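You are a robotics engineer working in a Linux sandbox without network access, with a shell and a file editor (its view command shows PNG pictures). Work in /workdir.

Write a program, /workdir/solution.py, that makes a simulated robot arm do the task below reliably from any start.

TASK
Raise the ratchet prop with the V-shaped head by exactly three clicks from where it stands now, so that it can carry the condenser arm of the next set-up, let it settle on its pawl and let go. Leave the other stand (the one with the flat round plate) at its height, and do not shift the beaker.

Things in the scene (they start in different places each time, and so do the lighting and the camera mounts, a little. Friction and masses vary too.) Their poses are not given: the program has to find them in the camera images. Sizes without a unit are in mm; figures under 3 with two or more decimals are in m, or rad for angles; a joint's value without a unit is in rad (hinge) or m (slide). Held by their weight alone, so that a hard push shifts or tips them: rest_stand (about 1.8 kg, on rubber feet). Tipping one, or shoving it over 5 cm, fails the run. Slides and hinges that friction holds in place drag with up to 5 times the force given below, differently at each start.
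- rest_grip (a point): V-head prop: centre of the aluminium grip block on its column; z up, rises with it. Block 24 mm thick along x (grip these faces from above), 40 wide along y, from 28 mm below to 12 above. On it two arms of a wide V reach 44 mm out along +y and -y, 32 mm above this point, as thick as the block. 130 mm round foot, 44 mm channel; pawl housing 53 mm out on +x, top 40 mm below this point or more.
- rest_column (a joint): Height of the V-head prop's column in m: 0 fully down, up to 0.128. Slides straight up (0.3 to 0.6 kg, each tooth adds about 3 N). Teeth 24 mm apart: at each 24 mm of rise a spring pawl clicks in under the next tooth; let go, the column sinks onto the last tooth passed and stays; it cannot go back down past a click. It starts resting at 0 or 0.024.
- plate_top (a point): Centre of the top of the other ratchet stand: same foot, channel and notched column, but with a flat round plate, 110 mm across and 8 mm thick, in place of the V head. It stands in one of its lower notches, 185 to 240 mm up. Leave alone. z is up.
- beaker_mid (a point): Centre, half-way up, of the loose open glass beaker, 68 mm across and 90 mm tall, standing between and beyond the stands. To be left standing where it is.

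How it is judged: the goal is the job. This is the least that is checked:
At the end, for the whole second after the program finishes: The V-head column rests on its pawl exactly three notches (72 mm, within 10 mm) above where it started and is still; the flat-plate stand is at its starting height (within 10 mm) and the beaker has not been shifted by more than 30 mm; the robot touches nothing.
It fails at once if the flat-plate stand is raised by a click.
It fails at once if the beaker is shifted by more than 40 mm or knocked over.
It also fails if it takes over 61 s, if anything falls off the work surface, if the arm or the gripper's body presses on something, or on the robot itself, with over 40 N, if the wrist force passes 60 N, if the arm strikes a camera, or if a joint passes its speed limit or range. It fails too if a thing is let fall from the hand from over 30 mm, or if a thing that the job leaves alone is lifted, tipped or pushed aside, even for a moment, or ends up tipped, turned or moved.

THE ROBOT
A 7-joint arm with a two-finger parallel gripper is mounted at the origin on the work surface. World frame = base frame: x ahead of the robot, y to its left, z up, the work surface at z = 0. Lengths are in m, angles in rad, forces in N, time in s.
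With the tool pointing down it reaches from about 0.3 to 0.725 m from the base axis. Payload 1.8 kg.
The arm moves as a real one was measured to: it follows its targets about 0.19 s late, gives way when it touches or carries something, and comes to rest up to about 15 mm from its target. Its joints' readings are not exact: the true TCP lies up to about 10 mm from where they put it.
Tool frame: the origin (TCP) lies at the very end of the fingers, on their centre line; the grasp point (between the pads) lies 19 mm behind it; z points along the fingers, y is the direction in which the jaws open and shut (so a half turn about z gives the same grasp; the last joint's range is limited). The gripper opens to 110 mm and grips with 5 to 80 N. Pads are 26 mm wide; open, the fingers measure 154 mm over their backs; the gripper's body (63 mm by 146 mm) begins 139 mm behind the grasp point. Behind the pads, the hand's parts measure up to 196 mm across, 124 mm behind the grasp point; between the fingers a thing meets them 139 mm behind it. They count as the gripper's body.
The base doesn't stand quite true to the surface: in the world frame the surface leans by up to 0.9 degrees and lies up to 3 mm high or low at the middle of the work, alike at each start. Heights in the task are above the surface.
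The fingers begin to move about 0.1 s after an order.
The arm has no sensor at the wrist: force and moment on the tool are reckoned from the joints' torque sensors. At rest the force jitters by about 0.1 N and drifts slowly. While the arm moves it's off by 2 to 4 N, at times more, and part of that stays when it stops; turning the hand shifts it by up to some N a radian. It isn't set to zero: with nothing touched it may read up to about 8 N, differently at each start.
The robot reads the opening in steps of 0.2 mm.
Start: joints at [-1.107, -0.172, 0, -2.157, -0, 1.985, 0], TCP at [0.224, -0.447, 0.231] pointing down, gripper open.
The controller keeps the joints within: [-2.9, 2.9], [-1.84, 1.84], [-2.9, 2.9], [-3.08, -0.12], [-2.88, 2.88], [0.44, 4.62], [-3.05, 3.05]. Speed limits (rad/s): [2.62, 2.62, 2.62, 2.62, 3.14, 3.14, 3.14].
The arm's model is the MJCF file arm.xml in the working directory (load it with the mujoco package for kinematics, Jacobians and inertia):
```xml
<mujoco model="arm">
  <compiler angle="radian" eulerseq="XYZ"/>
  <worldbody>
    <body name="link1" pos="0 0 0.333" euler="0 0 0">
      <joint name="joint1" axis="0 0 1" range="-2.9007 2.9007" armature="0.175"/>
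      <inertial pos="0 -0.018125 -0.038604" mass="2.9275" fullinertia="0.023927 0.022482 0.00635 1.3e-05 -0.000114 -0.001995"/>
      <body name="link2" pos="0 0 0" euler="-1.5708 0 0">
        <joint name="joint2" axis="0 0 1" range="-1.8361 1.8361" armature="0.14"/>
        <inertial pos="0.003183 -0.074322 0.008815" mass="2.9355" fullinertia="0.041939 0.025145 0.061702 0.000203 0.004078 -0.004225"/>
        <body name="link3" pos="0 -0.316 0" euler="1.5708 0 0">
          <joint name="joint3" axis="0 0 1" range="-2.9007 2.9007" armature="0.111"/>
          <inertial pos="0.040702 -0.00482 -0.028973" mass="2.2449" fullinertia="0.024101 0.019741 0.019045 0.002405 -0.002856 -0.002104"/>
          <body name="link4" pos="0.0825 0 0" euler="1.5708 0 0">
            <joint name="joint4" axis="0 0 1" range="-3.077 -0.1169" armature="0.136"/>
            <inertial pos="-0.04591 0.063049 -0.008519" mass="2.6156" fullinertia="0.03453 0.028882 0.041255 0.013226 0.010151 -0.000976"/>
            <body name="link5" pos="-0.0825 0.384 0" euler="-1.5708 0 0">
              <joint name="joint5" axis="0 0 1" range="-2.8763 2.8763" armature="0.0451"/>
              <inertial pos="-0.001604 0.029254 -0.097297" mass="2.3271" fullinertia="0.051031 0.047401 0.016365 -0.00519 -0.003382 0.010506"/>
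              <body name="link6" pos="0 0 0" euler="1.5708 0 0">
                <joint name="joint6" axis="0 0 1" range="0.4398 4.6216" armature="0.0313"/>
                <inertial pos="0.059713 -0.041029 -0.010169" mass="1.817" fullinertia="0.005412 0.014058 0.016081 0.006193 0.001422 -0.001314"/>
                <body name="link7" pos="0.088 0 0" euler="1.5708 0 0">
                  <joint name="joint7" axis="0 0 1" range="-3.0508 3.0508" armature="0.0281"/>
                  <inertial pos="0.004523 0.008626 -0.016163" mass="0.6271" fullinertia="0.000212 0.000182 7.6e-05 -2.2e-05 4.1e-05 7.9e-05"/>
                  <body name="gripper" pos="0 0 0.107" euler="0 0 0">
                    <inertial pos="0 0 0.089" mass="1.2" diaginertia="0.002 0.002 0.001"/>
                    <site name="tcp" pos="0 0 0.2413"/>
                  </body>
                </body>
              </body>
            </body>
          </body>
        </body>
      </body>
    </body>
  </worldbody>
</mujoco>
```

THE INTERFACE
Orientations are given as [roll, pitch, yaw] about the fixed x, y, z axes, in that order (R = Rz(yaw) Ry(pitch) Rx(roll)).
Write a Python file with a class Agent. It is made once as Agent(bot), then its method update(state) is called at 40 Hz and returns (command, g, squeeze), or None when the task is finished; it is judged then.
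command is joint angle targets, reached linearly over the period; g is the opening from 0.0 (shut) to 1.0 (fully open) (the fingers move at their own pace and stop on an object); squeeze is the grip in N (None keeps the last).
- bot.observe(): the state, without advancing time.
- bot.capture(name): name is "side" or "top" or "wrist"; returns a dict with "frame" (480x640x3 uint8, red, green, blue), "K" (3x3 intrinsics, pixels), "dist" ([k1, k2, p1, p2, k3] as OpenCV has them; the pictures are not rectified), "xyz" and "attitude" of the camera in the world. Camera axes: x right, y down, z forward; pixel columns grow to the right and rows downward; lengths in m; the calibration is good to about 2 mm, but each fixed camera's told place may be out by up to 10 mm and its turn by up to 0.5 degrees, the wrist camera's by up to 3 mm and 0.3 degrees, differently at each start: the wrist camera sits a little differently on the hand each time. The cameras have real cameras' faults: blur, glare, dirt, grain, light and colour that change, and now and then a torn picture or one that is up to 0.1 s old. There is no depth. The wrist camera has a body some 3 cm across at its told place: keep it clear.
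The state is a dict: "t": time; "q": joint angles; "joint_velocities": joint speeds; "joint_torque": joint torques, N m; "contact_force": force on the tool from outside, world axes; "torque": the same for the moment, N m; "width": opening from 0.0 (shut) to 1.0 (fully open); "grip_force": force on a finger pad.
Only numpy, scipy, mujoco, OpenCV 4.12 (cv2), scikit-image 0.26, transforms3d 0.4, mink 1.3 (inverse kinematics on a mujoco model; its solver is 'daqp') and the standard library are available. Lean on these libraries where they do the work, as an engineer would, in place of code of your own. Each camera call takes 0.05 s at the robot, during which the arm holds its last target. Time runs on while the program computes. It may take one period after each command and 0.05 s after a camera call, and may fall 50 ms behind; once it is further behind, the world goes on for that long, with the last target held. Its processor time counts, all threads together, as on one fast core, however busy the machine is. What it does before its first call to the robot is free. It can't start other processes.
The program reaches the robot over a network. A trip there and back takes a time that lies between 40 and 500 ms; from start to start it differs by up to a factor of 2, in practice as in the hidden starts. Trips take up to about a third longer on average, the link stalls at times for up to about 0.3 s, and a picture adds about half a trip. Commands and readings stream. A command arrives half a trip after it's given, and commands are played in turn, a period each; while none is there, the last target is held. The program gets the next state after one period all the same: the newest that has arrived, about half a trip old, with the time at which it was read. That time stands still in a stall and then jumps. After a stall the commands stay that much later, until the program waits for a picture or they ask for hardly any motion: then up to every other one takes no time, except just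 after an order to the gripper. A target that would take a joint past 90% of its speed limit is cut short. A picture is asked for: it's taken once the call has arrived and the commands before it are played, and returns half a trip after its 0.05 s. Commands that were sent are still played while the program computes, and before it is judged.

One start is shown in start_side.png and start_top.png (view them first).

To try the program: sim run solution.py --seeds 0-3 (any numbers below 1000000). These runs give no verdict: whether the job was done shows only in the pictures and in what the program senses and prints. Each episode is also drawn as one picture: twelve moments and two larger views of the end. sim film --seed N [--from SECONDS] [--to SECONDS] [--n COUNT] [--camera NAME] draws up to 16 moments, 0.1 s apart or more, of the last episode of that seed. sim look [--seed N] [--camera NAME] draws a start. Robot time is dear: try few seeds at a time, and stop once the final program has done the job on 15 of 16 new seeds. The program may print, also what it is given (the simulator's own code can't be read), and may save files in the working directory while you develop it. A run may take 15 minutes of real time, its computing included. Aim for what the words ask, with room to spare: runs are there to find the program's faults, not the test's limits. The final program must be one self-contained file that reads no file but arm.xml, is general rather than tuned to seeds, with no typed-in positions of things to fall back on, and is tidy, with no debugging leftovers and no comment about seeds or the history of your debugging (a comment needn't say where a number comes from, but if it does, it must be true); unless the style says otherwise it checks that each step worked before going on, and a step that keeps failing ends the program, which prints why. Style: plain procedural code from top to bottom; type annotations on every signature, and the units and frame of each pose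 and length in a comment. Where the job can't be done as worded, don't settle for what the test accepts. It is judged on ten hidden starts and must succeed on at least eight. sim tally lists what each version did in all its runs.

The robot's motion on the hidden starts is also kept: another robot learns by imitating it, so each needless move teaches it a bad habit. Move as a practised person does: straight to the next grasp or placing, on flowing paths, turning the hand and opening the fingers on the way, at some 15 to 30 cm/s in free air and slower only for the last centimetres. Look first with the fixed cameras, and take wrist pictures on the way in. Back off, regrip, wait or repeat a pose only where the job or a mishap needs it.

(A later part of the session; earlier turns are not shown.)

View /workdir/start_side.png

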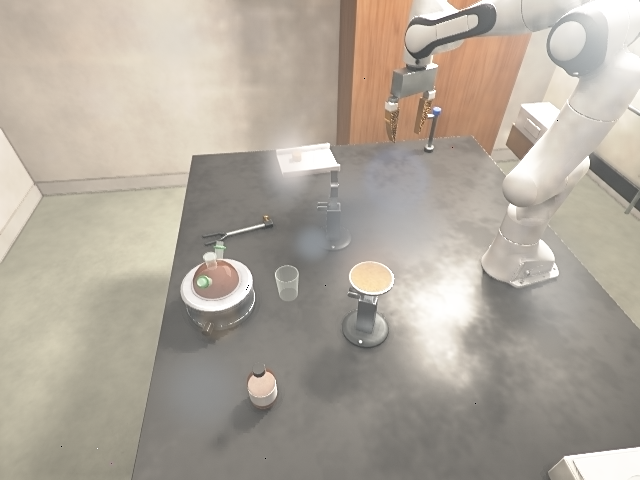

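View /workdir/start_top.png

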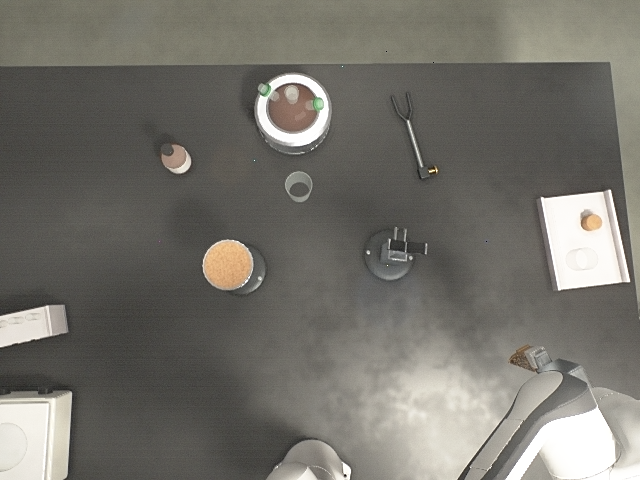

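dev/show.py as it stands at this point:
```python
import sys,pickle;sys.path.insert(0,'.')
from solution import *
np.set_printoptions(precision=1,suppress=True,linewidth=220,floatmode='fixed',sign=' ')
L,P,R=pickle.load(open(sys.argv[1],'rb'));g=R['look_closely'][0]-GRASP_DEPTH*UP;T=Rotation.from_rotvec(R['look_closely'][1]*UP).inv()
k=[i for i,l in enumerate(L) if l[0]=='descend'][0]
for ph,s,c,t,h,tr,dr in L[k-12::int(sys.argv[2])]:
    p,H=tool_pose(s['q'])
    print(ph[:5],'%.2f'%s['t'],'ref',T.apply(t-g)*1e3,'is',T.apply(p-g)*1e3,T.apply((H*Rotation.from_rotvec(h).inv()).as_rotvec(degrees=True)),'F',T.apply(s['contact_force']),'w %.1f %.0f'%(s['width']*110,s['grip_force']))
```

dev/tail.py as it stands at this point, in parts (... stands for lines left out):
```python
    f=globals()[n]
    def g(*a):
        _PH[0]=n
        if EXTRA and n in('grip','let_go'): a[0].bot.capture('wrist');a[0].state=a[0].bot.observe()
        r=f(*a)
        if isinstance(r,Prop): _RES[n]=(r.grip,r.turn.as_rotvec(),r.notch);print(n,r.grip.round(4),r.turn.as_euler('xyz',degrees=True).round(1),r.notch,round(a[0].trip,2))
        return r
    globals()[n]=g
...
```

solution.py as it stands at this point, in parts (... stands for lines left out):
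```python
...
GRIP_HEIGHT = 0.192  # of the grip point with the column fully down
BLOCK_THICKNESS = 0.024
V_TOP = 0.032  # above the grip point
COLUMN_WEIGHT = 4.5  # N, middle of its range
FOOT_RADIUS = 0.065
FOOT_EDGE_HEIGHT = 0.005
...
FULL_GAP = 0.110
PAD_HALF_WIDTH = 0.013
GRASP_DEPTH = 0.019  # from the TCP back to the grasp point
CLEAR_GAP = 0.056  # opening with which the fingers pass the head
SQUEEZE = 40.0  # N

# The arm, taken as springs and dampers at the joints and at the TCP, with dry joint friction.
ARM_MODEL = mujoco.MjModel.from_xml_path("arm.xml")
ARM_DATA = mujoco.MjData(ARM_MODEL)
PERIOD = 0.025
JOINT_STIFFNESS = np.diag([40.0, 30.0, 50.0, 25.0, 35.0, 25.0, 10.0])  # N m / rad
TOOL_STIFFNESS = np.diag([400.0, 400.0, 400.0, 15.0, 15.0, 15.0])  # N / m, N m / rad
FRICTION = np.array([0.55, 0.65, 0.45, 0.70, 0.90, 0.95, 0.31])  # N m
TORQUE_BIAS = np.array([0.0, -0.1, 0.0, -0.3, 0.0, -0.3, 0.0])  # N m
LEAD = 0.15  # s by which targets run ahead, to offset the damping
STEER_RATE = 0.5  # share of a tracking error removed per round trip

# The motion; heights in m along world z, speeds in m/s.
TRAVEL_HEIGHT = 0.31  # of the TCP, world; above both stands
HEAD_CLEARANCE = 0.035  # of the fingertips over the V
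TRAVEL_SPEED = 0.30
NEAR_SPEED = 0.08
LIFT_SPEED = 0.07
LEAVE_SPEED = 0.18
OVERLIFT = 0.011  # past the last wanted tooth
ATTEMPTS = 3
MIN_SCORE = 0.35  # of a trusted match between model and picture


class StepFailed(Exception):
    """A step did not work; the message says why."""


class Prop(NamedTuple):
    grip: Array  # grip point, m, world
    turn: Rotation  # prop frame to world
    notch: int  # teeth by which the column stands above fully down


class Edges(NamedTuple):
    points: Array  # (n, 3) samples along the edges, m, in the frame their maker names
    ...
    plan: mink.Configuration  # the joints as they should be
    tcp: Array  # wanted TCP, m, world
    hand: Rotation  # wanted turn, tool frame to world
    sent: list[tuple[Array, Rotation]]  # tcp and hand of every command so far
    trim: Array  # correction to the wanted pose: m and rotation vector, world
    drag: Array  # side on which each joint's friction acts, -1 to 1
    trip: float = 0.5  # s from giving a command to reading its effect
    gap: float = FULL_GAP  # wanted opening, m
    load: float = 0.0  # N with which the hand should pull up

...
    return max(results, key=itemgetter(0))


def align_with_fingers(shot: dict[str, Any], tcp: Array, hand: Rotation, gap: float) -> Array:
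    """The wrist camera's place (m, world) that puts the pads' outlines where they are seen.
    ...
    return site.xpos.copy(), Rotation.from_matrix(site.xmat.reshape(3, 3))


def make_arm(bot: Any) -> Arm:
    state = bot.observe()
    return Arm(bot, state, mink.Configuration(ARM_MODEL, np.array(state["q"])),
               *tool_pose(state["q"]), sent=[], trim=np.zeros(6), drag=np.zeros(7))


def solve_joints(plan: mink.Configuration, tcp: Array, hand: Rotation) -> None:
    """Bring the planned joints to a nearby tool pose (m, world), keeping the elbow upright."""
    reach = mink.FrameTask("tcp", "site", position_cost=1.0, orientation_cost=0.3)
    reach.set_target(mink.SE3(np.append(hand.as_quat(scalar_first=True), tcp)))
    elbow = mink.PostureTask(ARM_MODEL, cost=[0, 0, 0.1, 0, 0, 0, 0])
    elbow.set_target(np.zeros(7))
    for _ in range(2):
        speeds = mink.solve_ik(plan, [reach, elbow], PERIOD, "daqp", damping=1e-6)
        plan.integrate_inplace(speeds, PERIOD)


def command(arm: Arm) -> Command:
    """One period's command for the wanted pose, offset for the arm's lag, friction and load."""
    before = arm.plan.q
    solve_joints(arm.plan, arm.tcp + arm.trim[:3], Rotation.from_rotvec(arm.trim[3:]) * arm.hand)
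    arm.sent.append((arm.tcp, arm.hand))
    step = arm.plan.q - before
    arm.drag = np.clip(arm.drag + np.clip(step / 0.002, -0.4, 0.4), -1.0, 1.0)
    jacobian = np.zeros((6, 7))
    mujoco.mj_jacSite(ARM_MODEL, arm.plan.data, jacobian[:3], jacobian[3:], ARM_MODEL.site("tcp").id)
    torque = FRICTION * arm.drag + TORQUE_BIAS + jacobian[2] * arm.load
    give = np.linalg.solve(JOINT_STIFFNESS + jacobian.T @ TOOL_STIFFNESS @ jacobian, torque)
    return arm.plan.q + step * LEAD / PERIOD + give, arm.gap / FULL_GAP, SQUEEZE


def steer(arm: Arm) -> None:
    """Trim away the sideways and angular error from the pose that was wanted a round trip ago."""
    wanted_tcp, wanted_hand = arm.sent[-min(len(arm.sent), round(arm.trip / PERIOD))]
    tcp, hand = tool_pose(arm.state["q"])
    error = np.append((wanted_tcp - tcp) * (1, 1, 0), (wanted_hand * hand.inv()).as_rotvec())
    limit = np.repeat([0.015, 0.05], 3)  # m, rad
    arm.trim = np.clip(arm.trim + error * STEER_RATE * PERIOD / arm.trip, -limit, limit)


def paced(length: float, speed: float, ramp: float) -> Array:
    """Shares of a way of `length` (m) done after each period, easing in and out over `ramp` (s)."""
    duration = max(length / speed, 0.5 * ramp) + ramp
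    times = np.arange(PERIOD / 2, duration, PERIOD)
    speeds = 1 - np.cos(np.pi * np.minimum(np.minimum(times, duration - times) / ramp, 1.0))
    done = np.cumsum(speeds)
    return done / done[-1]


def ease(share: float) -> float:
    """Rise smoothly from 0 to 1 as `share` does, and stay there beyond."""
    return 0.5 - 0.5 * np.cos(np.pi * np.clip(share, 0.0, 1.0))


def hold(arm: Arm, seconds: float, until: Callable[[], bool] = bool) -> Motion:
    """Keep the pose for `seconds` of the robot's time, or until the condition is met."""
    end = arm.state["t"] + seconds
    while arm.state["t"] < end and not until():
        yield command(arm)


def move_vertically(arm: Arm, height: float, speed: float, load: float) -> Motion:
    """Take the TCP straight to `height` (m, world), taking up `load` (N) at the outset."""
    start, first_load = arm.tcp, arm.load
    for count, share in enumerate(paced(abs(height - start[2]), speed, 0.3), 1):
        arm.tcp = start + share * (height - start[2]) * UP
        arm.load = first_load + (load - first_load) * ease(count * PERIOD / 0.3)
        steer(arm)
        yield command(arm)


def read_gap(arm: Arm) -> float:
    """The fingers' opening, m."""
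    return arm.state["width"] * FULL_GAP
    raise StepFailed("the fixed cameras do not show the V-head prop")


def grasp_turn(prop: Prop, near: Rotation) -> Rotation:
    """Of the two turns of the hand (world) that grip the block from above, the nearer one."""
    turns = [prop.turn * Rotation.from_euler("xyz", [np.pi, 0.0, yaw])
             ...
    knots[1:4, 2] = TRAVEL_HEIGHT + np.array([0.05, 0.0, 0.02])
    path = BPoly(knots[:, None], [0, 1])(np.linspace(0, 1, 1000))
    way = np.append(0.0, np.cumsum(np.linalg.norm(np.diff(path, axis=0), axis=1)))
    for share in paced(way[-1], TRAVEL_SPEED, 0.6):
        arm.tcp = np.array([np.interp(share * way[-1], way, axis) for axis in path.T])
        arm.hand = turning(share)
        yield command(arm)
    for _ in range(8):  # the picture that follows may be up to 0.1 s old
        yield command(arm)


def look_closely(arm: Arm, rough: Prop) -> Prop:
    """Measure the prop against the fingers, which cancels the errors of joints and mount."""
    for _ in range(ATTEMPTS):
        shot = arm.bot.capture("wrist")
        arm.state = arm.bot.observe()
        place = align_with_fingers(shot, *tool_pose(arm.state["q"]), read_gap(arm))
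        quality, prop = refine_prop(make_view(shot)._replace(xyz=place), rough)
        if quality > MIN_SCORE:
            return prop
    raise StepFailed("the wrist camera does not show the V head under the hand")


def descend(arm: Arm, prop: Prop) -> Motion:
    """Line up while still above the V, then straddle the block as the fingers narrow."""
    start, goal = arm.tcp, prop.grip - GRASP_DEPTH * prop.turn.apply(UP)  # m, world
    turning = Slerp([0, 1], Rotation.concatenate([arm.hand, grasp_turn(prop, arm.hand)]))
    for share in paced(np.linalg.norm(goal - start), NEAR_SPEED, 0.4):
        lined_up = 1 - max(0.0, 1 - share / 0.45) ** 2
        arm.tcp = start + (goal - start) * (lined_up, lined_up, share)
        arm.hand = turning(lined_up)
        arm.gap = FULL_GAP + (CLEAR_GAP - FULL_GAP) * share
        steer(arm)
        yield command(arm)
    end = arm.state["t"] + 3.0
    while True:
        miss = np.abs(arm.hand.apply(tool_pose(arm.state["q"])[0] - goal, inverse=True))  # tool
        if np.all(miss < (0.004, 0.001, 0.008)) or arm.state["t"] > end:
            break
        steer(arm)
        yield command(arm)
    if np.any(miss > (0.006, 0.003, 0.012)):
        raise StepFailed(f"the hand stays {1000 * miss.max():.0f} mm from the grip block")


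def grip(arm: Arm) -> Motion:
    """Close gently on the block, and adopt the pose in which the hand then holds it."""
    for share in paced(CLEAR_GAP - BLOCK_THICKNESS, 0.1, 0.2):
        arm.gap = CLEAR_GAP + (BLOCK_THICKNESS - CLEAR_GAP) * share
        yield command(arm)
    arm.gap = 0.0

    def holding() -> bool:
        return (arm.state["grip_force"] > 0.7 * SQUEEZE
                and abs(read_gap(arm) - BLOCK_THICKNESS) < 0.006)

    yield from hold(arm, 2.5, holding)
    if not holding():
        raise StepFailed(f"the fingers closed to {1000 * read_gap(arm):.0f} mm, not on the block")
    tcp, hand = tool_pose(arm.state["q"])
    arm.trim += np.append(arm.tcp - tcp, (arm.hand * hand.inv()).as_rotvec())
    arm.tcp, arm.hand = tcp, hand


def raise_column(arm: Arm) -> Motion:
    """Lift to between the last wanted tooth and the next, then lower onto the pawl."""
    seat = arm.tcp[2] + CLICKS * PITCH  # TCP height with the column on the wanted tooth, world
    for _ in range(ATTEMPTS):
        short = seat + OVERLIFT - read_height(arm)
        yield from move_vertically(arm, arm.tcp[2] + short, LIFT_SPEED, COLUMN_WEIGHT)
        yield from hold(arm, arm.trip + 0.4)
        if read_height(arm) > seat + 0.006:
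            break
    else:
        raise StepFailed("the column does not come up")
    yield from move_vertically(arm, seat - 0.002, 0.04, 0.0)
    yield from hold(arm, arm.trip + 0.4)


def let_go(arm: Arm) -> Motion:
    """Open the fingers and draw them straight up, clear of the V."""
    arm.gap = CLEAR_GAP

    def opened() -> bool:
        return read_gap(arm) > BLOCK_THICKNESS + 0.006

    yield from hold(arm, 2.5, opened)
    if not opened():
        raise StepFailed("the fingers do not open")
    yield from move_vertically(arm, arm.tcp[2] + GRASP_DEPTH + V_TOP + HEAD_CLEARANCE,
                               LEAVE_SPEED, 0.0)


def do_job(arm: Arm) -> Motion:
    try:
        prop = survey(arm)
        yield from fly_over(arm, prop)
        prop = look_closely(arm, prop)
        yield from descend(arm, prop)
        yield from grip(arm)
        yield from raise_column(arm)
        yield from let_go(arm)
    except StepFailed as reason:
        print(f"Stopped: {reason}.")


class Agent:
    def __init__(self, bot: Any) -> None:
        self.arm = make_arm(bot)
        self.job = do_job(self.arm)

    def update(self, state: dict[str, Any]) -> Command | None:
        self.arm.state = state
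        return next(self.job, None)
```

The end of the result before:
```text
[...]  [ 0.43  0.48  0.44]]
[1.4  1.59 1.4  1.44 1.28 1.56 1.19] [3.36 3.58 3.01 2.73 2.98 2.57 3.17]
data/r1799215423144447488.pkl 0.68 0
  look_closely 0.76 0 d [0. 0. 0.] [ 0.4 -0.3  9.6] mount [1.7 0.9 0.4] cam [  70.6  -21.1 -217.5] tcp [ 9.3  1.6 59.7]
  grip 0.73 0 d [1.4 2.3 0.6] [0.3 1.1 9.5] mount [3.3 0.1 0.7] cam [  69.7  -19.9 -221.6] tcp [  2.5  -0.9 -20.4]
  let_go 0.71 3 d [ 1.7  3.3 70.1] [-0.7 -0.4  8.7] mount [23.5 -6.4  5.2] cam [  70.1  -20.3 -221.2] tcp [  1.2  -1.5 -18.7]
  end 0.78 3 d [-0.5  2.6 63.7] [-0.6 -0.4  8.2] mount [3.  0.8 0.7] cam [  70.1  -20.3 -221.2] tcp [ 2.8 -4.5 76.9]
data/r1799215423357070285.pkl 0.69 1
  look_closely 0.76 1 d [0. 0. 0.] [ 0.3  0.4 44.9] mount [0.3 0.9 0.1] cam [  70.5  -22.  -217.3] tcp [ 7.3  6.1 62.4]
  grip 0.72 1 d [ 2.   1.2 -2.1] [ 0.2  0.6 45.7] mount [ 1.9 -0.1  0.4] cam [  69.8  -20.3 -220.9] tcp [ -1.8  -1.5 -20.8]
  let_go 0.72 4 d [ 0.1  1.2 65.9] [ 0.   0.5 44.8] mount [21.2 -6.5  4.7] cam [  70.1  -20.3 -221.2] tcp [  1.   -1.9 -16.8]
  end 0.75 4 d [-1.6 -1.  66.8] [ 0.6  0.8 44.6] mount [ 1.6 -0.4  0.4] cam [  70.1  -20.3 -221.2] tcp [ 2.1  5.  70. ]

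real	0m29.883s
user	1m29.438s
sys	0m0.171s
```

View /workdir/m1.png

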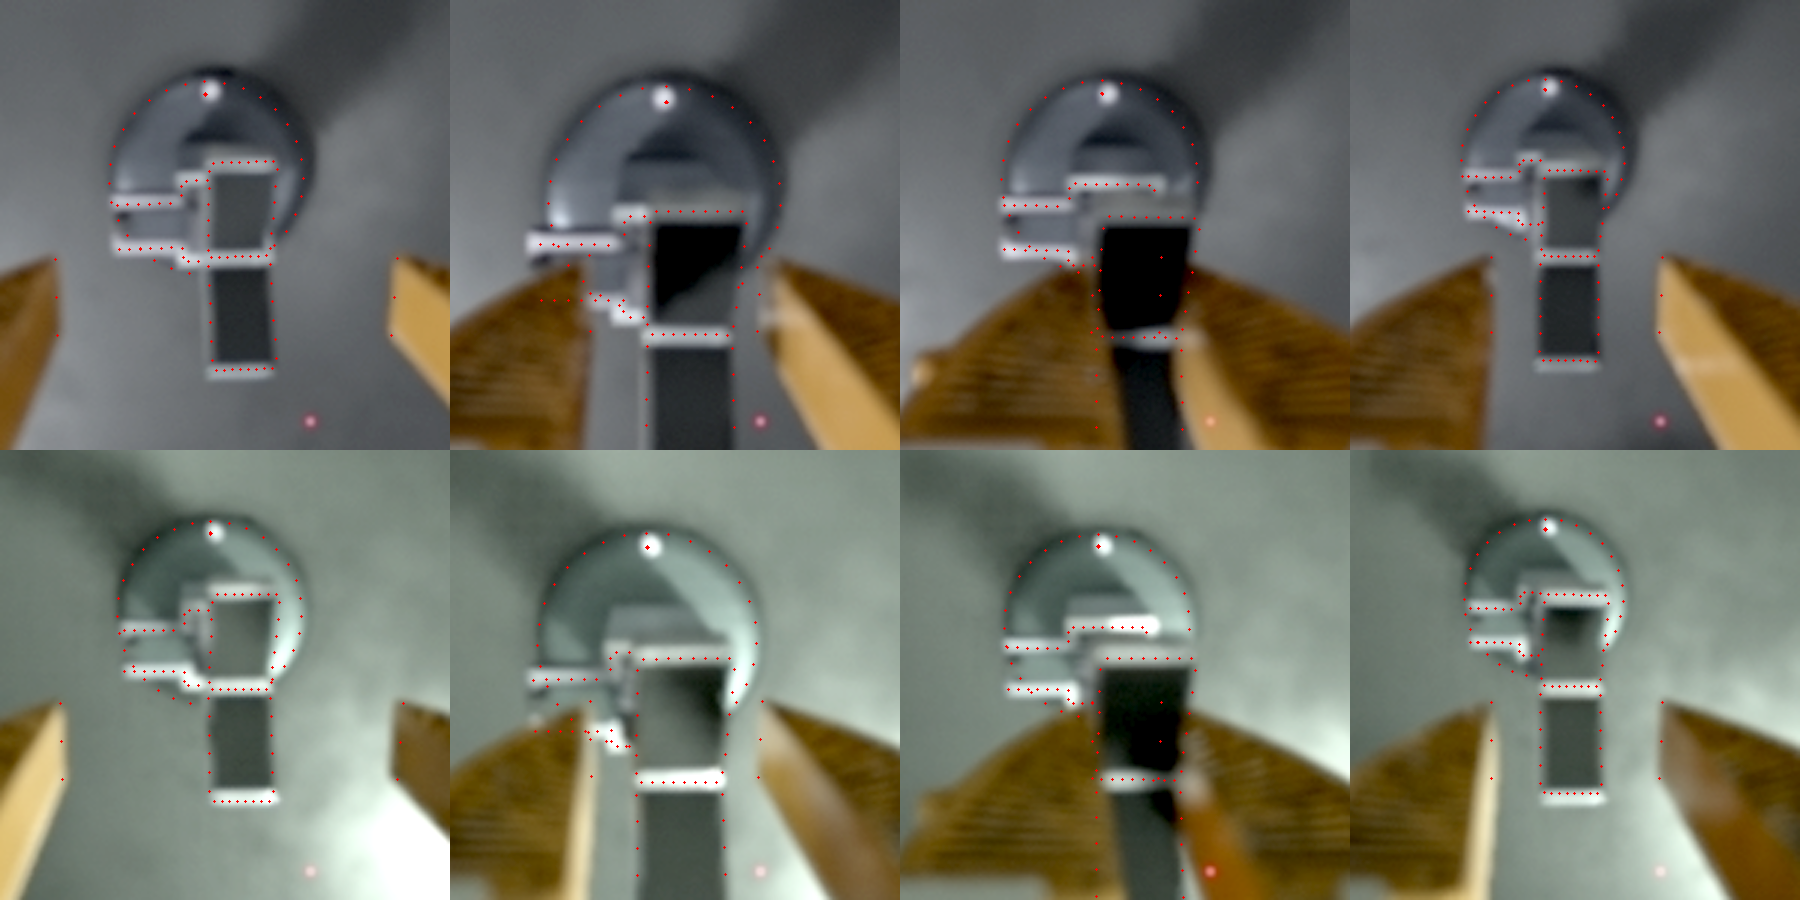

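```bash
cd /workdir; python - <<'E'
s=open('solution.py').read()
def between(a,b,new):
    global s
    i=s.index(a);j=s.index(b,i);s=s[:i]+new+s[j:]
between('CLEAR_GAP = ','class StepFailed','''CLEAR_GAP = 0.056  # opening with which the fingers pass the head
READY_GAP = 0.038  # narrowest opening until the hand is known to be centred
FINGER_SPEED = 0.05  # m/s, of the opening near the block
SQUEEZE = 40.0  # N

# The arm, taken as springs and dampers at the joints and at the TCP, with dry joint friction.
ARM_MODEL = mujoco.MjModel.from_xml_path("arm.xml")
ARM_MODEL.opt.gravity[:] = 0.0  # the robot's controller carries the arm's own weight
ARM_DATA = mujoco.MjData(ARM_MODEL)
PERIOD = 0.025
JOINT_STIFFNESS = np.diag([40.0, 30.0, 50.0, 25.0, 35.0, 25.0, 10.0])  # N m / rad
JOINT_DAMPING = np.diag([6.5, 6.7, 6.2, 5.5, 3.8, 2.0, 1.2])  # N m s / rad
TOOL_STIFFNESS = np.diag(np.repeat([285.0, 18.0], 3))  # N / m, N m / rad
TOOL_DAMPING = np.diag(np.repeat([32.0, 2.8], 3))  # N s / m, N m s / rad
FRICTION = np.array([0.64, 0.75, 0.57, 0.62, 0.97, 1.00, 0.36])  # N m
TORQUE_BIAS = np.array([-0.15, -0.17, -0.23, -0.39, 0.09, -0.38, 0.0])  # N m
STEER_RATE = 0.8  # 1/s; low enough to be stable over a slow link
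TRIM_LIMIT = np.repeat([0.015, 0.05], 3)  # m, rad
REST_SPEED = 0.012  # rad/s, below which a joint counts as still

# The motion; heights in m along world z, speeds in m/s.
TRAVEL_HEIGHT = 0.31  # of the TCP, world; above both stands
HEAD_CLEARANCE = 0.035  # of the fingertips over the V
OVERLIFT = 0.010  # past the last wanted tooth
TRAVEL_SPEED = 0.28
NEAR_SPEED = 0.09
LIFT_SPEED = 0.08
SEAT_SPEED = 0.03
LEAVE_SPEED = 0.18

ATTEMPTS = 3
PATIENCE = 2.0  # s to wait for a reading that shows a step has worked
MIN_SCORE = 0.42  # of a trusted match between model and picture


''')
between('    sent: list','    gap: float','''    speeds: Array  # of the planned joints, rad/s
    trim: Array  # correction to the wanted pose: m and rotation vector, world
    drag: Array  # share of its friction that each joint is pushed with, -1 to 1
''')
between('def make_arm','def paced','''def make_arm(bot: Any) -> Arm:
    state = bot.observe()
    return Arm(bot, state, mink.Configuration(ARM_MODEL, np.array(state["q"])),
               *tool_pose(state["q"]), speeds=np.zeros(7), trim=np.zeros(6), drag=np.zeros(7))


def read_gap(arm: Arm) -> float:
    """The fingers' opening, m."""
    return arm.state["width"] * FULL_GAP


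def read_height(arm: Arm) -> float:
    """The TCP's height, m, world."""
    return float(tool_pose(arm.state["q"])[0][2])


def is_still(arm: Arm) -> bool:
    return bool(np.abs(arm.state["joint_velocities"]).max() < REST_SPEED)


def solve_joints(plan: mink.Configuration, tcp: Array, hand: Rotation) -> None:
    """Bring the planned joints to a nearby tool pose (m, world) without swinging the elbow."""
    reach = mink.FrameTask("tcp", "site", position_cost=1.0, orientation_cost=0.3)
    reach.set_target(mink.SE3(np.append(hand.as_quat(scalar_first=True), tcp)))
    elbow = mink.PostureTask(ARM_MODEL, cost=[0, 0, 0.1, 0, 0, 0, 0])
    elbow.set_target(plan.q)
    for _ in range(2):
        speeds = mink.solve_ik(plan, [reach, elbow], PERIOD, "daqp", damping=1e-6)
        plan.integrate_inplace(speeds, PERIOD)


def springs(plan: mink.Configuration) -> tuple[Array, Array, Array]:
    """The TCP's Jacobian (world), and the stiffness and damping felt at the joints."""
    jacobian = np.zeros((6, 7))
    mujoco.mj_jacSite(ARM_MODEL, plan.data, jacobian[:3], jacobian[3:], ARM_MODEL.site("tcp").id)
    return (jacobian, JOINT_STIFFNESS + jacobian.T @ TOOL_STIFFNESS @ jacobian,
            JOINT_DAMPING + jacobian.T @ TOOL_DAMPING @ jacobian)


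def command(arm: Arm) -> Command:
    """One period's command for the wanted pose, offset by as much as the arm will give way."""
    before = arm.plan.q
    solve_joints(arm.plan, arm.tcp + arm.trim[:3], Rotation.from_rotvec(arm.trim[3:]) * arm.hand)
    speeds = (arm.plan.q - before) / PERIOD
    ARM_DATA.qpos[:], ARM_DATA.qvel[:] = arm.plan.q, speeds
    ARM_DATA.qacc[:] = (speeds - arm.speeds) / PERIOD
    mujoco.mj_inverse(ARM_MODEL, ARM_DATA)
    arm.speeds = speeds
    arm.drag = np.clip(arm.drag + np.clip(speeds * PERIOD / 0.001, -0.4, 0.4), -1.0, 1.0)
    jacobian, stiffness, damping = springs(arm.plan)
    torque = (ARM_DATA.qfrc_inverse + damping @ speeds + FRICTION * arm.drag + TORQUE_BIAS
              + jacobian[2] * arm.load)
    return arm.plan.q + np.linalg.solve(stiffness, torque), arm.gap / FULL_GAP, SQUEEZE


def adopt_pose(arm: Arm) -> None:
    """Plan on from where the arm has come to rest, putting the difference down to friction."""
    _, stiffness, _ = springs(arm.plan)
    arm.drag = np.clip(arm.drag + stiffness @ (arm.plan.q - arm.state["q"]) / FRICTION, -1.0, 1.0)
    arm.plan.update(np.array(arm.state["q"]))
    arm.tcp, arm.hand = tool_pose(arm.state["q"])
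    arm.trim = np.zeros(6)


def steer(arm: Arm, wanted_tcp: Array, wanted_hand: Rotation) -> None:
    """Trim away the hand's sideways and angular error from a pose (m, world)."""
    tcp, hand = tool_pose(arm.state["q"])
    error = np.append((wanted_tcp - tcp) * (1, 1, 0), (wanted_hand * hand.inv()).as_rotvec())
    arm.trim = np.clip(arm.trim + error * STEER_RATE * PERIOD, -TRIM_LIMIT, TRIM_LIMIT)


''')
between('def ease','def grasp_turn','''def hold(arm: Arm, until: Callable[[], bool], gap: float) -> Generator[Command, None, bool]:
    """Keep the pose, easing the fingers towards `gap` (m); tell if the condition came true."""
    end = arm.state["t"] + PATIENCE
    while arm.state["t"] < end and not until():
        arm.gap += float(np.clip(gap - arm.gap, -FINGER_SPEED * PERIOD, FINGER_SPEED * PERIOD))
        yield command(arm)
    return until()


def move_vertically(arm: Arm, rise: float, speed: float, load: float, gap: float) -> Motion:
    """Move the TCP by `rise` (m, world z), changing to `load` (N) and `gap` (m) on the way."""
    start, first_load, first_gap = arm.tcp, arm.load, arm.gap
    for share in paced(abs(rise), speed, 0.3):
        arm.tcp = start + share * rise * UP
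        arm.load = first_load + share * (load - first_load)
        arm.gap = first_gap + min(1.0, 4 * share) * (gap - first_gap)
        steer(arm, arm.tcp, arm.hand)
        yield command(arm)


def come_to_rest(arm: Arm) -> Motion:
    """Let the arm stop before a picture, which may be up to 0.1 s old."""
    for _ in range(8):
        yield command(arm)


# ---------------------------------------------------------------- the steps of the job

def survey(arm: Arm) -> Prop:
    """Find the prop with the fixed cameras."""
    for _ in range(ATTEMPTS):
        quality, prop = find_prop(*(make_view(arm.bot.capture(name)) for name in ("top", "side")))
        if quality > MIN_SCORE:
            return prop
    raise StepFailed("the fixed cameras do not show the V-head prop")


''')
s=s.replace('''    for _ in range(8):  # the picture that follows may be up to 0.1 s old
        yield command(arm)
''','''    yield from come_to_rest(arm)
''').replace('paced(way[-1], TRAVEL_SPEED, 0.6)','paced(way[-1], TRAVEL_SPEED, 0.7)')
between('def look_closely','class Agent','''def look_closely(arm: Arm, rough: Prop) -> Prop:
    """Measure the prop against the fingers, which cancels the errors of joints and mount."""
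    for _ in range(ATTEMPTS + 1):
        shot = arm.bot.capture("wrist")
        arm.state = arm.bot.observe()
        if not is_still(arm):
            continue
        place = align_with_fingers(shot, *tool_pose(arm.state["q"]), read_gap(arm))  # m, world
        quality, prop = refine_prop(make_view(shot)._replace(xyz=place), rough)
        if quality > MIN_SCORE:
            return prop
    raise StepFailed("the wrist camera gives no steady view of the V head under the hand")


def descend(arm: Arm, prop: Prop) -> Motion:
    """Line up while still above the V, then straddle the block as the fingers narrow."""
    adopt_pose(arm)
    start, goal = arm.tcp, prop.grip - GRASP_DEPTH * prop.turn.apply(UP)  # m, world
    turning = Slerp([0, 1], Rotation.concatenate([arm.hand, grasp_turn(prop, arm.hand)]))
    first_gap = arm.gap

    def pose_at(share: float) -> tuple[Array, Rotation]:
        lined_up = np.sin(np.pi / 2 * np.clip(2 * share, 0.0, 1.0))
        return start + (goal - start) * (lined_up, lined_up, share), turning(lined_up)

    def miss() -> Array:
        """Distance from the goal along each tool axis, m."""
        return np.abs(arm.hand.apply(tool_pose(arm.state["q"])[0] - goal, inverse=True))

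    for share in paced(np.linalg.norm(goal - start), NEAR_SPEED, 0.4):
        arm.tcp, arm.hand = pose_at(share)
        arm.gap = first_gap + share * (CLEAR_GAP - first_gap)
        steer(arm, *pose_at((start[2] - read_height(arm)) / (start[2] - goal[2])))
        yield command(arm)
    end = arm.state["t"] + PATIENCE
    while np.any(miss() > (0.004, 0.0012, 0.005)) and arm.state["t"] < end:
        arm.gap = max(READY_GAP, arm.gap - FINGER_SPEED * PERIOD)
        steer(arm, arm.tcp, arm.hand)
        yield command(arm)
    if np.any(miss() > (0.006, 0.003, 0.012)):
        raise StepFailed(f"the hand stays {1000 * miss().max():.0f} mm off the grip block")


def grip(arm: Arm) -> Motion:
    """Close gently on the block, then squeeze it."""
    def holding() -> bool:
        return (arm.state["grip_force"] > 0.7 * SQUEEZE
                and abs(read_gap(arm) - BLOCK_THICKNESS) < 0.005)

    yield from hold(arm, lambda: arm.gap < BLOCK_THICKNESS - 0.002, gap=0.0)
    arm.gap = 0.0
    if not (yield from hold(arm, holding, gap=0.0)):
        raise StepFailed(f"the fingers close to {1000 * read_gap(arm):.0f} mm, not on the block")
    adopt_pose(arm)


def let_go(arm: Arm) -> Motion:
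    """Open the fingers and draw them straight up, clear of the V."""
    arm.gap, arm.load = read_gap(arm), 0.0
    if not (yield from hold(arm, lambda: read_gap(arm) > BLOCK_THICKNESS
                            and arm.state["grip_force"] < 2.0, CLEAR_GAP)):
        raise StepFailed("the fingers do not come free")
    yield from move_vertically(arm, GRASP_DEPTH + V_TOP + HEAD_CLEARANCE, LEAVE_SPEED,
                               load=0.0, gap=CLEAR_GAP)
    yield from come_to_rest(arm)


def take_hold(arm: Arm, prop: Prop) -> Generator[Command, None, Prop]:
    """Grip the block from just above it, going back up after a miss; give the prop's pose."""
    for _ in range(ATTEMPTS):
        prop = look_closely(arm, prop)
        try:
            yield from descend(arm, prop)
            yield from grip(arm)
            return prop
        except StepFailed as reason:
            print(f"Missed: {reason}.")
            yield from let_go(arm)
    raise StepFailed("the block cannot be gripped")


def lift_past(arm: Arm, seat: float) -> Motion:
    """Lift the TCP past `seat` (m, world z) far enough for that click, well short of the next."""
    for _ in range(ATTEMPTS):
        # The second bound keeps a column that sticks and then breaks free below the next tooth.
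        rise = min(seat + OVERLIFT - read_height(arm), seat + 0.8 * PITCH - arm.tcp[2])
        yield from move_vertically(arm, rise, LIFT_SPEED, COLUMN_LOAD, gap=0.0)
        if (yield from hold(arm, lambda: read_height(arm) > seat + 0.004, gap=0.0)):
            return
    raise StepFailed("the column does not come up far enough")


def seat_column(arm: Arm, seat: float) -> Motion:
    """Lower the TCP to `seat` (m, world z) and stop carrying the column's weight."""
    yield from move_vertically(arm, seat - 0.002 - arm.tcp[2], SEAT_SPEED, load=0.0, gap=0.0)
    yield from hold(arm, lambda: read_height(arm) < seat + 0.003 and is_still(arm), gap=0.0)


def raise_column(arm: Arm) -> Generator[Command, None, float]:
    """Put the gripped column on the wanted tooth; give the rise (m) at which it is borne."""
    start = read_height(arm)  # m, world
    seat = start + CLICKS * PITCH
    for _ in range(ATTEMPTS):
        yield from lift_past(arm, seat)
        yield from seat_column(arm, seat)
        if read_height(arm) > seat - 0.004:
            return read_height(arm) - start
    raise StepFailed("the pawl does not hold the column")


def confirm(arm: Arm, before: Prop) -> None:
    """Check with the side camera that the column stands in the wanted notch."""
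    for _ in range(ATTEMPTS):
        side = make_view(arm.bot.capture("side"))
        scores = [slide_prop(side, in_notch(before, notch), 14)[0] for notch in ALL_NOTCHES]
        clicks = int(np.argmax(scores)) - before.notch
        if clicks == CLICKS:
            return
    raise StepFailed(f"the side camera shows a rise of {clicks} clicks, not {CLICKS}")


def do_job(arm: Arm) -> Motion:
    try:
        prop = survey(arm)
        yield from fly_over(arm, prop)
        prop = yield from take_hold(arm, prop)
        try:
            rise = yield from raise_column(arm)
        except StepFailed:
            yield from seat_column(arm, read_height(arm))
            yield from let_go(arm)
            raise
        yield from let_go(arm)
        confirm(arm, prop)
        print(f"Done: the prop went from notch {prop.notch} to notch {prop.notch + CLICKS} "
              f"and came to rest {1000 * rise:.1f} mm higher.")
    except StepFailed as reason:
        print(f"Stopped: {reason}.")


''')
s=s.replace('COLUMN_WEIGHT = 4.5  # N, middle of its range','COLUMN_LOAD = 5.5  # N; typical weight and drag of the rising column')
open('solution.py','w').write(s)
t=open('dev/tail.py').read().replace(',round(a[0].trip,2)','').replace(" in('grip','let_go')"," in('let_go',)")
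open('dev/tail.py','w').write(t)
E
(cat solution.py; echo EXTRA=0; cat dev/tail.py) > dev/run.py; sim run dev/run.py --seeds 7-10; for f in $(ls data/r* | tail -4 | head -2); do python dev/show.py $f 5; done
```

```text
seed 7: ran (14.54 s, 0.43 s of it while the program computed)
  peaks (forces smoothed over 0.04 s; joint_speed as a share of its limit): {'wrist_N': 8.22, 'joint_speed': 0.28}
  printed:
    survey [0.532  0.2219 0.192 ] [  0.   0. -51.] 0
    look_closely [0.5385 0.2173 0.1962] [ -0.5  -0.2 -51.6] 0
    Done: the prop went from notch 0 to notch 3 and came to rest 71.5 mm higher.
    data/r1799216420691351337.pkl
seed 8: ran (15.87 s, 0.44 s of it while the program computed)
  peaks (forces smoothed over 0.04 s; joint_speed as a share of its limit): {'wrist_N': 8.63, 'joint_speed': 0.29}
  printed:
    survey [0.5238 0.2447 0.216 ] [  0.   0. -39.] 1
    look_closely [0.5271 0.2371 0.2176] [ -0.8   0.1 -37.3] 1
    Done: the prop went from notch 1 to notch 4 and came to rest 71.9 mm higher.
    data/r1799216420831113245.pkl
seed 9: ran (15.72 s, 0.42 s of it while the program computed)
  peaks (forces smoothed over 0.04 s; joint_speed as a share of its limit): {'wrist_N': 8.82, 'joint_speed': 0.28}
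  printed:
    survey [0.4661 0.1258 0.216 ] [ 0.  0. 30.] 1
    look_closely [0.4584 0.1114 0.2147] [-0.6  0.4 29.6] 1
    Done: the prop went from notch 1 to notch 4 and came to rest 71.8 mm higher.
    data/r1799216421091959684.pkl
seed 10: ran (13.91 s, 0.45 s of it while the program computed)
  peaks (forces smoothed over 0.04 s; joint_speed as a share of its limit): {'wrist_N': 10.85, 'joint_speed': 0.22}
  printed:
    survey [ 0.5675 -0.1625  0.192 ] [  0.   0. -42.] 0
    look_closely [ 0.5659 -0.1767  0.1801] [ -1.3   0.6 -41.3] 0
    Done: the prop went from notch 0 to notch 3 and came to rest 71.7 mm higher.
    data/r1799216419874628830.pkl
seed 7 drawn, picture: /workdir/pics/film_8_7.png
seed 8 drawn, picture: /workdir/pics/film_8_8.png
seed 9 drawn, picture: /workdir/pics/film_8_9.png
seed 10 drawn, picture: /workdir/pics/film_8_10.png
4 run
fly_o 3.33 ref [-8.2 11.7 98.0] is [-10.9   6.3 114.9] [-0.1  0.2 -4.3] F [-0.5  4.6  2.2] w 109.9 0
fly_o 3.45 ref [-8.2 11.7 97.9] is [ -6.9  11.4 104.8] [-0.0  0.0 -1.2] F [ 0.6  3.1  1.9] w 109.9 0
fly_o 3.58 ref [-8.2 11.7 97.9] is [-5.7 10.0 99.3] [ 0.0 -0.1  0.1] F [ 0.6  3.1  1.0] w 109.9 0
desce 4.14 ref [-7.2 10.6 96.9] is [-7.4 10.7 97.1] [ 0.0  0.0 -0.0] F [ 1.3  3.4  1.9] w 109.9 0
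desce 4.29 ref [-6.3  9.1 92.8] is [-7.4 10.7 97.1] [ 0.2 -0.1 -0.1] F [ 1.1  3.3  2.1] w 109.9 0
desce 4.42 ref [-4.3  6.0 83.9] is [-7.4 10.7 97.0] [ 0.5 -0.2 -0.2] F [ 1.3  3.2  2.3] w 109.9 0
desce 4.53 ref [-2.3  2.8 72.8] is [-7.5 10.6 94.7] [ 0.8 -0.3 -0.3] F [ 1.1  2.7  2.7] w 109.4 0
desce 4.66 ref [-0.8  0.5 61.6] is [-6.6  9.4 86.5] [ 0.9 -0.1 -0.3] F [ 0.2  2.6  1.7] w 107.5 0
desce 4.79 ref [-0.2 -0.4 50.5] is [-4.1  5.6 74.4] [ 0.7  0.1 -0.3] F [-0.9  2.0  0.9] w 102.5 0
desce 4.80 ref [-0.2 -0.4 39.3] is [-3.9  5.3 73.6] [ 0.7  0.1 -0.3] F [-0.5  1.6  1.5] w 102.0 0
desce 4.80 ref [-0.2 -0.4 28.2] is [-3.9  5.3 73.6] [ 0.7  0.1 -0.3] F [-0.5  1.6  1.5] w 102.0 0
desce 5.14 ref [-0.2 -0.4 17.0] is [-1.2  0.1 47.8] [ 0.2  0.2 -0.1] F [ 0.2  1.8  1.6] w 88.2 0
desce 5.28 ref [-0.2 -0.4  6.9] is [-1.9 -0.4 43.5] [ 0.1  0.3 -0.1] F [-0.1  1.6  2.1] w 86.7 0
desce 5.38 ref [-0.2 -0.4  1.2] is [-1.2  0.0 40.2] [ 0.2  0.1 -0.1] F [ 0.1  2.1  2.1] w 82.4 0
desce 5.53 ref [-0.2 -0.4  0.0] is [-0.8  0.1 29.4] [ 0.2 -0.1 -0.0] F [-0.3  2.3  2.6] w 75.0 0
desce 5.54 ref [-0.2 -0.4  0.0] is [-0.8  0.1 28.6] [ 0.2 -0.1 -0.0] F [-0.5  1.9  2.3] w 74.5 0
desce 5.76 ref [-0.2 -0.4  0.0] is [-0.7 -0.3  7.6] [ 0.1 -0.0  0.1] F [-0.4  0.8  1.5] w 64.0 0
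grip 5.91 ref [-0.2 -0.4  0.0] is [-0.6 -0.5 -0.2] [ 0.1 -0.0  0.0] F [-0.2  2.4  0.6] w 58.3 0
grip 6.04 ref [-0.2 -0.4  0.0] is [-0.3 -0.5 -0.6] [ 0.1 -0.1  0.0] F [ 0.1  2.6  1.2] w 56.1 0
grip 6.16 ref [-0.2 -0.4  0.0] is [-0.3 -0.6 -0.6] [ 0.0 -0.1  0.0] F [ 0.1  2.4  1.3] w 54.0 0
grip 6.28 ref [-0.2 -0.4  0.0] is [-0.2 -0.7 -0.6] [ 0.0 -0.1  0.0] F [ 0.1  2.6  1.4] w 48.5 0
grip 6.42 ref [-0.2 -0.4  0.0] is [-0.2 -0.7 -0.6] [ 0.0 -0.1  0.0] F [-0.1  2.5  1.3] w 41.6 0
grip 6.51 ref [-0.2 -0.4  0.0] is [-0.2 -0.6 -0.6] [ 0.0 -0.1  0.0] F [-0.1  2.5  1.4] w 36.8 0
grip 6.67 ref [-0.2 -0.4  0.0] is [-0.3 -0.6 -0.6] [ 0.0 -0.1  0.0] F [-0.1  2.4  1.5] w 29.1 0
grip 6.74 ref [-0.2 -0.4  0.0] is [-1.1 -0.5 -0.7] [-0.0  0.0  0.1] F [-5.0  1.4  5.8] w 25.3 3
lift_ 6.91 ref [-2.0 -0.4  0.6] is [-1.7 -0.5 -0.5] [-0.0 -0.0 -0.0] F [-1.5  2.4  0.4] w 22.2 39
lift_ 7.00 ref [-2.0 -0.4  7.4] is [-1.7 -0.5 -0.5] [-0.0 -0.0 -0.0] F [-1.5  2.4  0.6] w 22.2 39
lift_ 7.17 ref [-2.0 -0.4 17.3] is [-1.7 -0.5 -0.5] [-0.0 -0.0 -0.0] F [-1.5  2.3  0.3] w 22.2 39
lift_ 7.24 ref [-2.0 -0.4 27.3] is [-1.7 -0.5 -0.5] [-0.0 -0.0 -0.0] F [-1.6  2.4  0.4] w 22.2 39
lift_ 7.40 ref [-2.0 -0.4 37.3] is [-1.5 -0.4 -0.2] [-0.0 -0.1 -0.0] F [-0.9  2.4 -3.4] w 22.2 39
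lift_ 7.53 ref [-2.0 -0.4 47.3] is [-1.2 -0.3  1.5] [-0.0 -0.0 -0.0] F [-0.2  1.7 -7.7] w 22.2 39
lift_ 7.67 ref [-2.0 -0.4 57.3] is [-0.7 -0.4  8.2] [-0.1  0.1 -0.0] F [-0.3  1.7 -8.2] w 22.2 39
lift_ 7.77 ref [-2.0 -0.4 67.3] is [-0.1 -0.6 14.6] [-0.2  0.2 -0.1] F [  1.1   2.5 -10.6] w 22.2 39
lift_ 7.90 ref [-2.0 -0.4 76.7] is [ 0.4 -0.8 25.1] [-0.2  0.2 -0.1] F [-0.0  2.3 -8.8] w 22.2 39
lift_ 8.02 ref [-2.0 -0.4 81.1] is [ 0.6 -1.1 37.4] [-0.1  0.2 -0.1] F [ 0.4  2.7 -9.6] w 22.2 39
lift_ 8.16 ref [-2.0 -0.4 81.3] is [ 0.6 -1.4 51.2] [ 0.1  0.1 -0.1] F [-0.6  3.5 -6.9] w 22.2 39
lift_ 8.28 ref [-2.0 -0.4 81.3] is [ 0.5 -1.9 63.6] [ 0.2  0.0 -0.1] F [ 0.4  3.3 -8.7] w 22.2 39
lift_ 8.39 ref [-2.0 -0.4 81.3] is [ 0.4 -1.9 73.0] [ 0.3 -0.0 -0.1] F [-0.2  3.8 -5.7] w 22.2 39
seat_ 8.53 ref [-2.0 -0.4 81.1] is [ 0.0 -2.1 81.1] [ 0.3 -0.1 -0.1] F [-0.3  2.7 -6.6] w 22.2 39
seat_ 8.64 ref [-2.0 -0.4 79.0] is [-0.0 -2.1 81.7] [ 0.3 -0.2 -0.1] F [-0.6  2.9 -6.0] w 22.2 39
seat_ 8.78 ref [-2.0 -0.4 75.3] is [-0.0 -2.1 81.7] [ 0.3 -0.2 -0.1] F [-0.5  2.8 -6.7] w 22.2 39
seat_ 8.91 ref [-2.0 -0.4 71.7] is [-0.1 -2.0 81.7] [ 0.3 -0.2 -0.1] F [-0.1  2.4 -6.3] w 22.2 39
seat_ 9.03 ref [-2.0 -0.4 69.6] is [-1.0 -1.1 80.9] [ 0.3 -0.1  0.0] F [-0.3  1.2 -0.2] w 22.2 39
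seat_ 9.14 ref [-2.0 -0.4 69.3] is [-1.5 -0.7 78.3] [ 0.3 -0.1  0.0] F [ 0.6 -0.1  0.6] w 22.2 39
seat_ 9.28 ref [-2.0 -0.4 69.3] is [-2.0 -1.0 72.8] [ 0.1 -0.2 -0.0] F [ 0.6  0.1 -1.1] w 22.2 40
seat_ 9.38 ref [-2.0 -0.4 69.3] is [-1.9 -1.0 71.0] [-0.0 -0.3  0.1] F [ 0.6 -0.0  1.6] w 22.2 40
let_g 9.53 ref [-2.0 -0.4 69.3] is [-1.8 -1.0 71.0] [-0.2 -0.4  0.1] F [ 0.4 -0.2  3.1] w 22.2 40
let_g 9.61 ref [-2.0 -0.4 69.3] is [-1.8 -1.0 71.0] [-0.2 -0.4  0.1] F [ 0.4 -0.2  2.9] w 22.2 40
let_g 9.79 ref [-2.0 -0.4 69.3] is [-1.8 -1.0 71.0] [-0.2 -0.4  0.1] F [ 0.4 -0.2  3.1] w 22.2 40
let_g 9.92 ref [-2.0 -0.4 69.4] is [-1.8 -1.0 71.0] [-0.2 -0.4  0.1] F [ 1.5  1.3  1.4] w 25.1 0
let_g 10.03 ref [-2.0 -0.4 74.2] is [-2.4 -0.1 70.3] [-0.2 -0.4  0.1] F [ 0.7  1.4  0.7] w 30.1 0
let_g 10.16 ref [-2.0 -0.4 91.9] is [-3.3  1.5 69.4] [-0.3 -0.3  0.2] F [ 0.5  1.5  0.7] w 36.6 0
let_g 10.29 ref [ -2.0  -0.4 114.3] is [-3.2  2.0 69.5] [-0.3 -0.3  0.2] F [ 0.0  1.4 -0.6] w 41.8 0
let_g 10.41 ref [ -2.0  -0.4 136.7] is [-2.5  1.8 79.9] [-0.3 -0.2  0.2] F [-0.6  2.5 -2.0] w 45.2 0
let_g 10.51 ref [ -2.0  -0.4 152.2] is [ -2.0   0.8 100.6] [-0.2 -0.2 -0.1] F [ 0.1  2.3  0.3] w 52.8 0
let_g 10.66 ref [ -2.0  -0.4 155.3] is [ -1.1  -1.5 131.8] [ 0.3 -0.2 -0.2] F [ 0.6  1.5  2.0] w 55.9 0
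let_g 10.78 ref [ -2.0  -0.4 155.3] is [ -1.1  -3.9 152.5] [ 0.5 -0.1 -0.3] F [ 1.4  2.1  4.9] w 55.9 0
fly_o 4.36 ref [-7.6 -2.3 82.0] is [  2.5 -26.0 104.1] [-0.4  0.1 -4.9] F [-0.6 -0.9  0.6] w 109.9 0
fly_o 4.47 ref [-7.6 -2.3 81.8] is [-3.9 -9.1 95.0] [-0.2  0.1 -2.2] F [-0.2  1.2 -0.2] w 109.9 0
fly_o 4.60 ref [-7.6 -2.3 81.8] is [-4.7 -2.1 86.8] [-0.0  0.0 -0.5] F [-1.0 -0.8  0.2] w 109.9 0
desce 5.55 ref [-4.5 -2.6 80.6] is [-4.6 -2.6 81.1] [ 0.0  0.0  0.0] F [-0.5 -1.1  2.0] w 109.9 0
desce 5.65 ref [-3.8 -2.2 76.6] is [-4.6 -2.6 81.1] [ 0.1  0.0  0.1] F [-0.5 -1.3  2.1] w 109.9 0
desce 5.74 ref [-2.3 -1.4 67.5] is [-4.6 -2.6 81.1] [ 0.2  0.1  0.4] F [-0.5 -1.2  2.0] w 109.9 0
desce 5.89 ref [-0.8 -0.6 56.4] is [-4.6 -2.6 79.8] [ 0.4  0.2  0.6] F [-0.6 -1.0  2.4] w 109.7 0
desce 6.04 ref [-0.0 -0.2 45.1] is [-4.3 -1.6 71.2] [ 0.3  0.2  0.5] F [ 0.1 -1.7  2.6] w 106.8 0
desce 6.15 ref [ 0.1 -0.2 33.9] is [-3.4 -0.6 60.9] [ 0.1  0.2  0.3] F [-0.8 -1.6  0.9] w 102.3 0
desce 6.31 ref [ 0.1 -0.2 22.7] is [-1.4  0.2 46.8] [-0.0  0.2  0.0] F [-0.9 -1.9  1.4] w 93.2 0
desce 6.42 ref [ 0.1 -0.2 11.6] is [-0.6  0.2 38.1] [ 0.0  0.1 -0.0] F [-0.4 -2.2  1.9] w 86.7 0
desce 6.54 ref [ 0.1 -0.2  3.4] is [-0.6 -0.3 28.4] [ 0.0  0.1 -0.1] F [ 0.0 -1.6  1.9] w 80.0 0
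desce 6.66 ref [ 0.1 -0.2  0.2] is [-0.5 -0.4 18.8] [ 0.1  0.1 -0.0] F [ 0.7 -0.5  2.8] w 73.3 0
desce 6.79 ref [ 0.1 -0.2  0.0] is [-0.5 -0.4  7.5] [ 0.1  0.1 -0.0] F [ 0.3 -1.7  0.5] w 65.2 0
grip 6.92 ref [ 0.1 -0.2  0.0] is [-0.4 -0.6  0.6] [ 0.0  0.1 -0.0] F [ 0.4 -1.6  0.4] w 59.7 0
grip 7.05 ref [ 0.1 -0.2  0.0] is [-0.3 -0.5 -0.1] [ 0.1  0.1 -0.0] F [ 0.5 -1.8  1.1] w 56.9 0
grip 7.17 ref [ 0.1 -0.2  0.0] is [-0.2 -0.4 -0.1] [ 0.1  0.0 -0.0] F [ 0.5 -1.7  1.1] w 55.2 0
grip 7.29 ref [ 0.1 -0.2  0.0] is [-0.2 -0.4 -0.1] [ 0.1  0.0 -0.0] F [ 0.4 -1.7  1.1] w 50.2 0
grip 7.41 ref [ 0.1 -0.2  0.0] is [-0.2 -0.4 -0.1] [ 0.1  0.0 -0.0] F [ 0.4 -1.8  1.3] w 44.4 0
grip 7.56 ref [ 0.1 -0.2  0.0] is [-0.2 -0.4 -0.1] [ 0.1  0.0 -0.0] F [ 0.4 -1.8  1.1] w 36.8 0
grip 7.67 ref [ 0.1 -0.2  0.0] is [-0.2 -0.4 -0.1] [ 0.1  0.0 -0.0] F [ 0.4 -1.8  1.3] w 31.5 0
grip 7.79 ref [ 0.1 -0.2  0.0] is [-0.3 -0.4 -0.1] [ 0.1  0.0 -0.0] F [-2.3 -1.9  1.7] w 25.3 2
lift_ 7.90 ref [-1.2 -0.1  0.1] is [-1.1 -0.2 -0.2] [-0.0 -0.1  0.1] F [-0.4 -3.6  3.1] w 22.5 40
lift_ 8.05 ref [-1.2 -0.1  4.5] is [-1.0 -0.2 -0.2] [-0.0 -0.1  0.1] F [-0.5 -3.6  3.2] w 22.5 40
lift_ 8.17 ref [-1.2 -0.1 13.8] is [-1.0 -0.2 -0.2] [-0.0 -0.1  0.1] F [-0.5 -3.6  3.0] w 22.5 40
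lift_ 8.24 ref [-1.2 -0.1 23.8] is [-1.0 -0.2 -0.2] [-0.0 -0.1  0.1] F [-0.4 -3.7  3.0] w 22.5 40
lift_ 8.43 ref [-1.2 -0.1 33.8] is [-1.0 -0.2  1.9] [-0.1 -0.1  0.1] F [ 0.3 -1.8 -6.1] w 22.5 40
lift_ 8.56 ref [-1.2 -0.1 43.8] is [-0.9 -0.3  9.7] [-0.3 -0.0  0.1] F [ 0.7 -1.6 -7.2] w 22.2 40
lift_ 8.67 ref [-1.2 -0.1 53.8] is [-0.7 -0.3 16.8] [-0.4 -0.0  0.0] F [-0.1 -2.6 -7.5] w 22.2 40
lift_ 8.78 ref [-1.2 -0.1 63.8] is [-0.4 -0.3 26.4] [-0.4  0.0  0.0] F [-0.9 -2.2 -6.6] w 22.2 40
lift_ 8.93 ref [-1.2 -0.1 73.8] is [ 0.0 -0.4 41.3] [-0.3 -0.0 -0.0] F [-1.4 -1.2 -8.4] w 22.2 40
lift_ 9.04 ref [-1.2 -0.1 80.5] is [ 0.1 -0.4 51.8] [-0.2 -0.1 -0.1] F [-2.6 -0.9 -6.5] w 22.2 40
lift_ 9.18 ref [-1.2 -0.1 81.8] is [ 0.6 -0.6 64.7] [-0.0 -0.0 -0.2] F [-1.9 -1.4 -8.3] w 22.2 40
lift_ 9.29 ref [-1.2 -0.1 81.8] is [ 0.9 -0.5 75.2] [ 0.1  0.0 -0.3] F [-1.4 -2.5 -6.5] w 22.2 40
seat_ 9.38 ref [-1.2 -0.1 81.4] is [ 1.0 -0.6 82.2] [ 0.2  0.0 -0.3] F [-1.0 -2.9 -7.7] w 22.2 40
seat_ 9.55 ref [-1.2 -0.1 78.8] is [ 1.1 -0.6 84.8] [ 0.3  0.0 -0.4] F [-1.5 -2.2 -6.5] w 22.2 40
seat_ 9.66 ref [-1.2 -0.1 75.1] is [ 1.1 -0.6 84.9] [ 0.3  0.0 -0.4] F [-1.5 -2.2 -7.1] w 22.2 40
seat_ 9.80 ref [-1.2 -0.1 71.6] is [ 1.0 -0.7 84.7] [ 0.2  0.0 -0.4] F [-1.8 -2.1 -3.4] w 22.2 40
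seat_ 9.93 ref [-1.2 -0.1 69.9] is [ 0.6 -0.4 82.0] [ 0.3 -0.0 -0.3] F [-1.2 -1.7 -1.5] w 22.2 40
seat_ 10.05 ref [-1.2 -0.1 69.8] is [ 0.1 -0.3 77.2] [ 0.3 -0.0 -0.3] F [ 0.1 -1.1 -0.1] w 22.2 40
seat_ 10.18 ref [-1.2 -0.1 69.8] is [ 0.1 -0.3 71.6] [ 0.2  0.0 -0.2] F [-0.5 -2.2  2.8] w 22.2 40
let_g 10.31 ref [-1.2 -0.1 69.8] is [ 0.1 -0.1 71.5] [ 0.3  0.0 -0.2] F [-0.8 -4.0  2.9] w 22.2 40
let_g 10.43 ref [-1.2 -0.1 69.8] is [ 0.1 -0.1 71.5] [ 0.3  0.0 -0.2] F [-0.8 -4.0  2.6] w 22.2 40
let_g 10.56 ref [-1.2 -0.1 69.8] is [ 0.1 -0.1 71.5] [ 0.3  0.0 -0.2] F [-1.1 -3.7  1.3] w 23.9 4
let_g 10.68 ref [-1.2 -0.1 72.8] is [-0.1 -0.1 71.2] [ 0.2  0.0 -0.2] F [-0.7 -1.9 -0.2] w 27.5 0
let_g 10.80 ref [-1.2 -0.1 88.0] is [-0.4 -0.1 70.4] [ 0.2  0.0 -0.2] F [-0.6 -2.3 -0.1] w 33.4 0
let_g 10.93 ref [ -1.2  -0.1 110.3] is [-0.6 -0.1 69.9] [ 0.1  0.1 -0.2] F [-0.4 -1.9  0.0] w 39.2 0
let_g 11.02 ref [ -1.2  -0.1 132.8] is [-0.5  0.8 71.6] [ 0.2  0.0 -0.2] F [-0.7 -1.0 -2.9] w 41.1 0
let_g 11.18 ref [ -1.2  -0.1 150.7] is [-0.7  1.4 95.7] [ 0.2  0.0 -0.1] F [ 0.5 -1.2 -0.9] w 50.4 0
let_g 11.31 ref [ -1.2  -0.1 155.8] is [ -0.9   1.4 124.3] [ 0.4 -0.0 -0.0] F [ 1.0 -1.8  0.7] w 55.7 0
let_g 11.37 ref [ -1.2  -0.1 155.8] is [ -1.0   1.2 135.3] [ 0.4 -0.0  0.0] F [ 1.7 -1.5 -0.5] w 55.9 0
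confi 11.37 ref [ -1.2  -0.1 155.8] is [ -1.0   1.2 135.3] [ 0.4 -0.0  0.0] F [ 1.7 -1.5 -0.5] w 55.9 0
```

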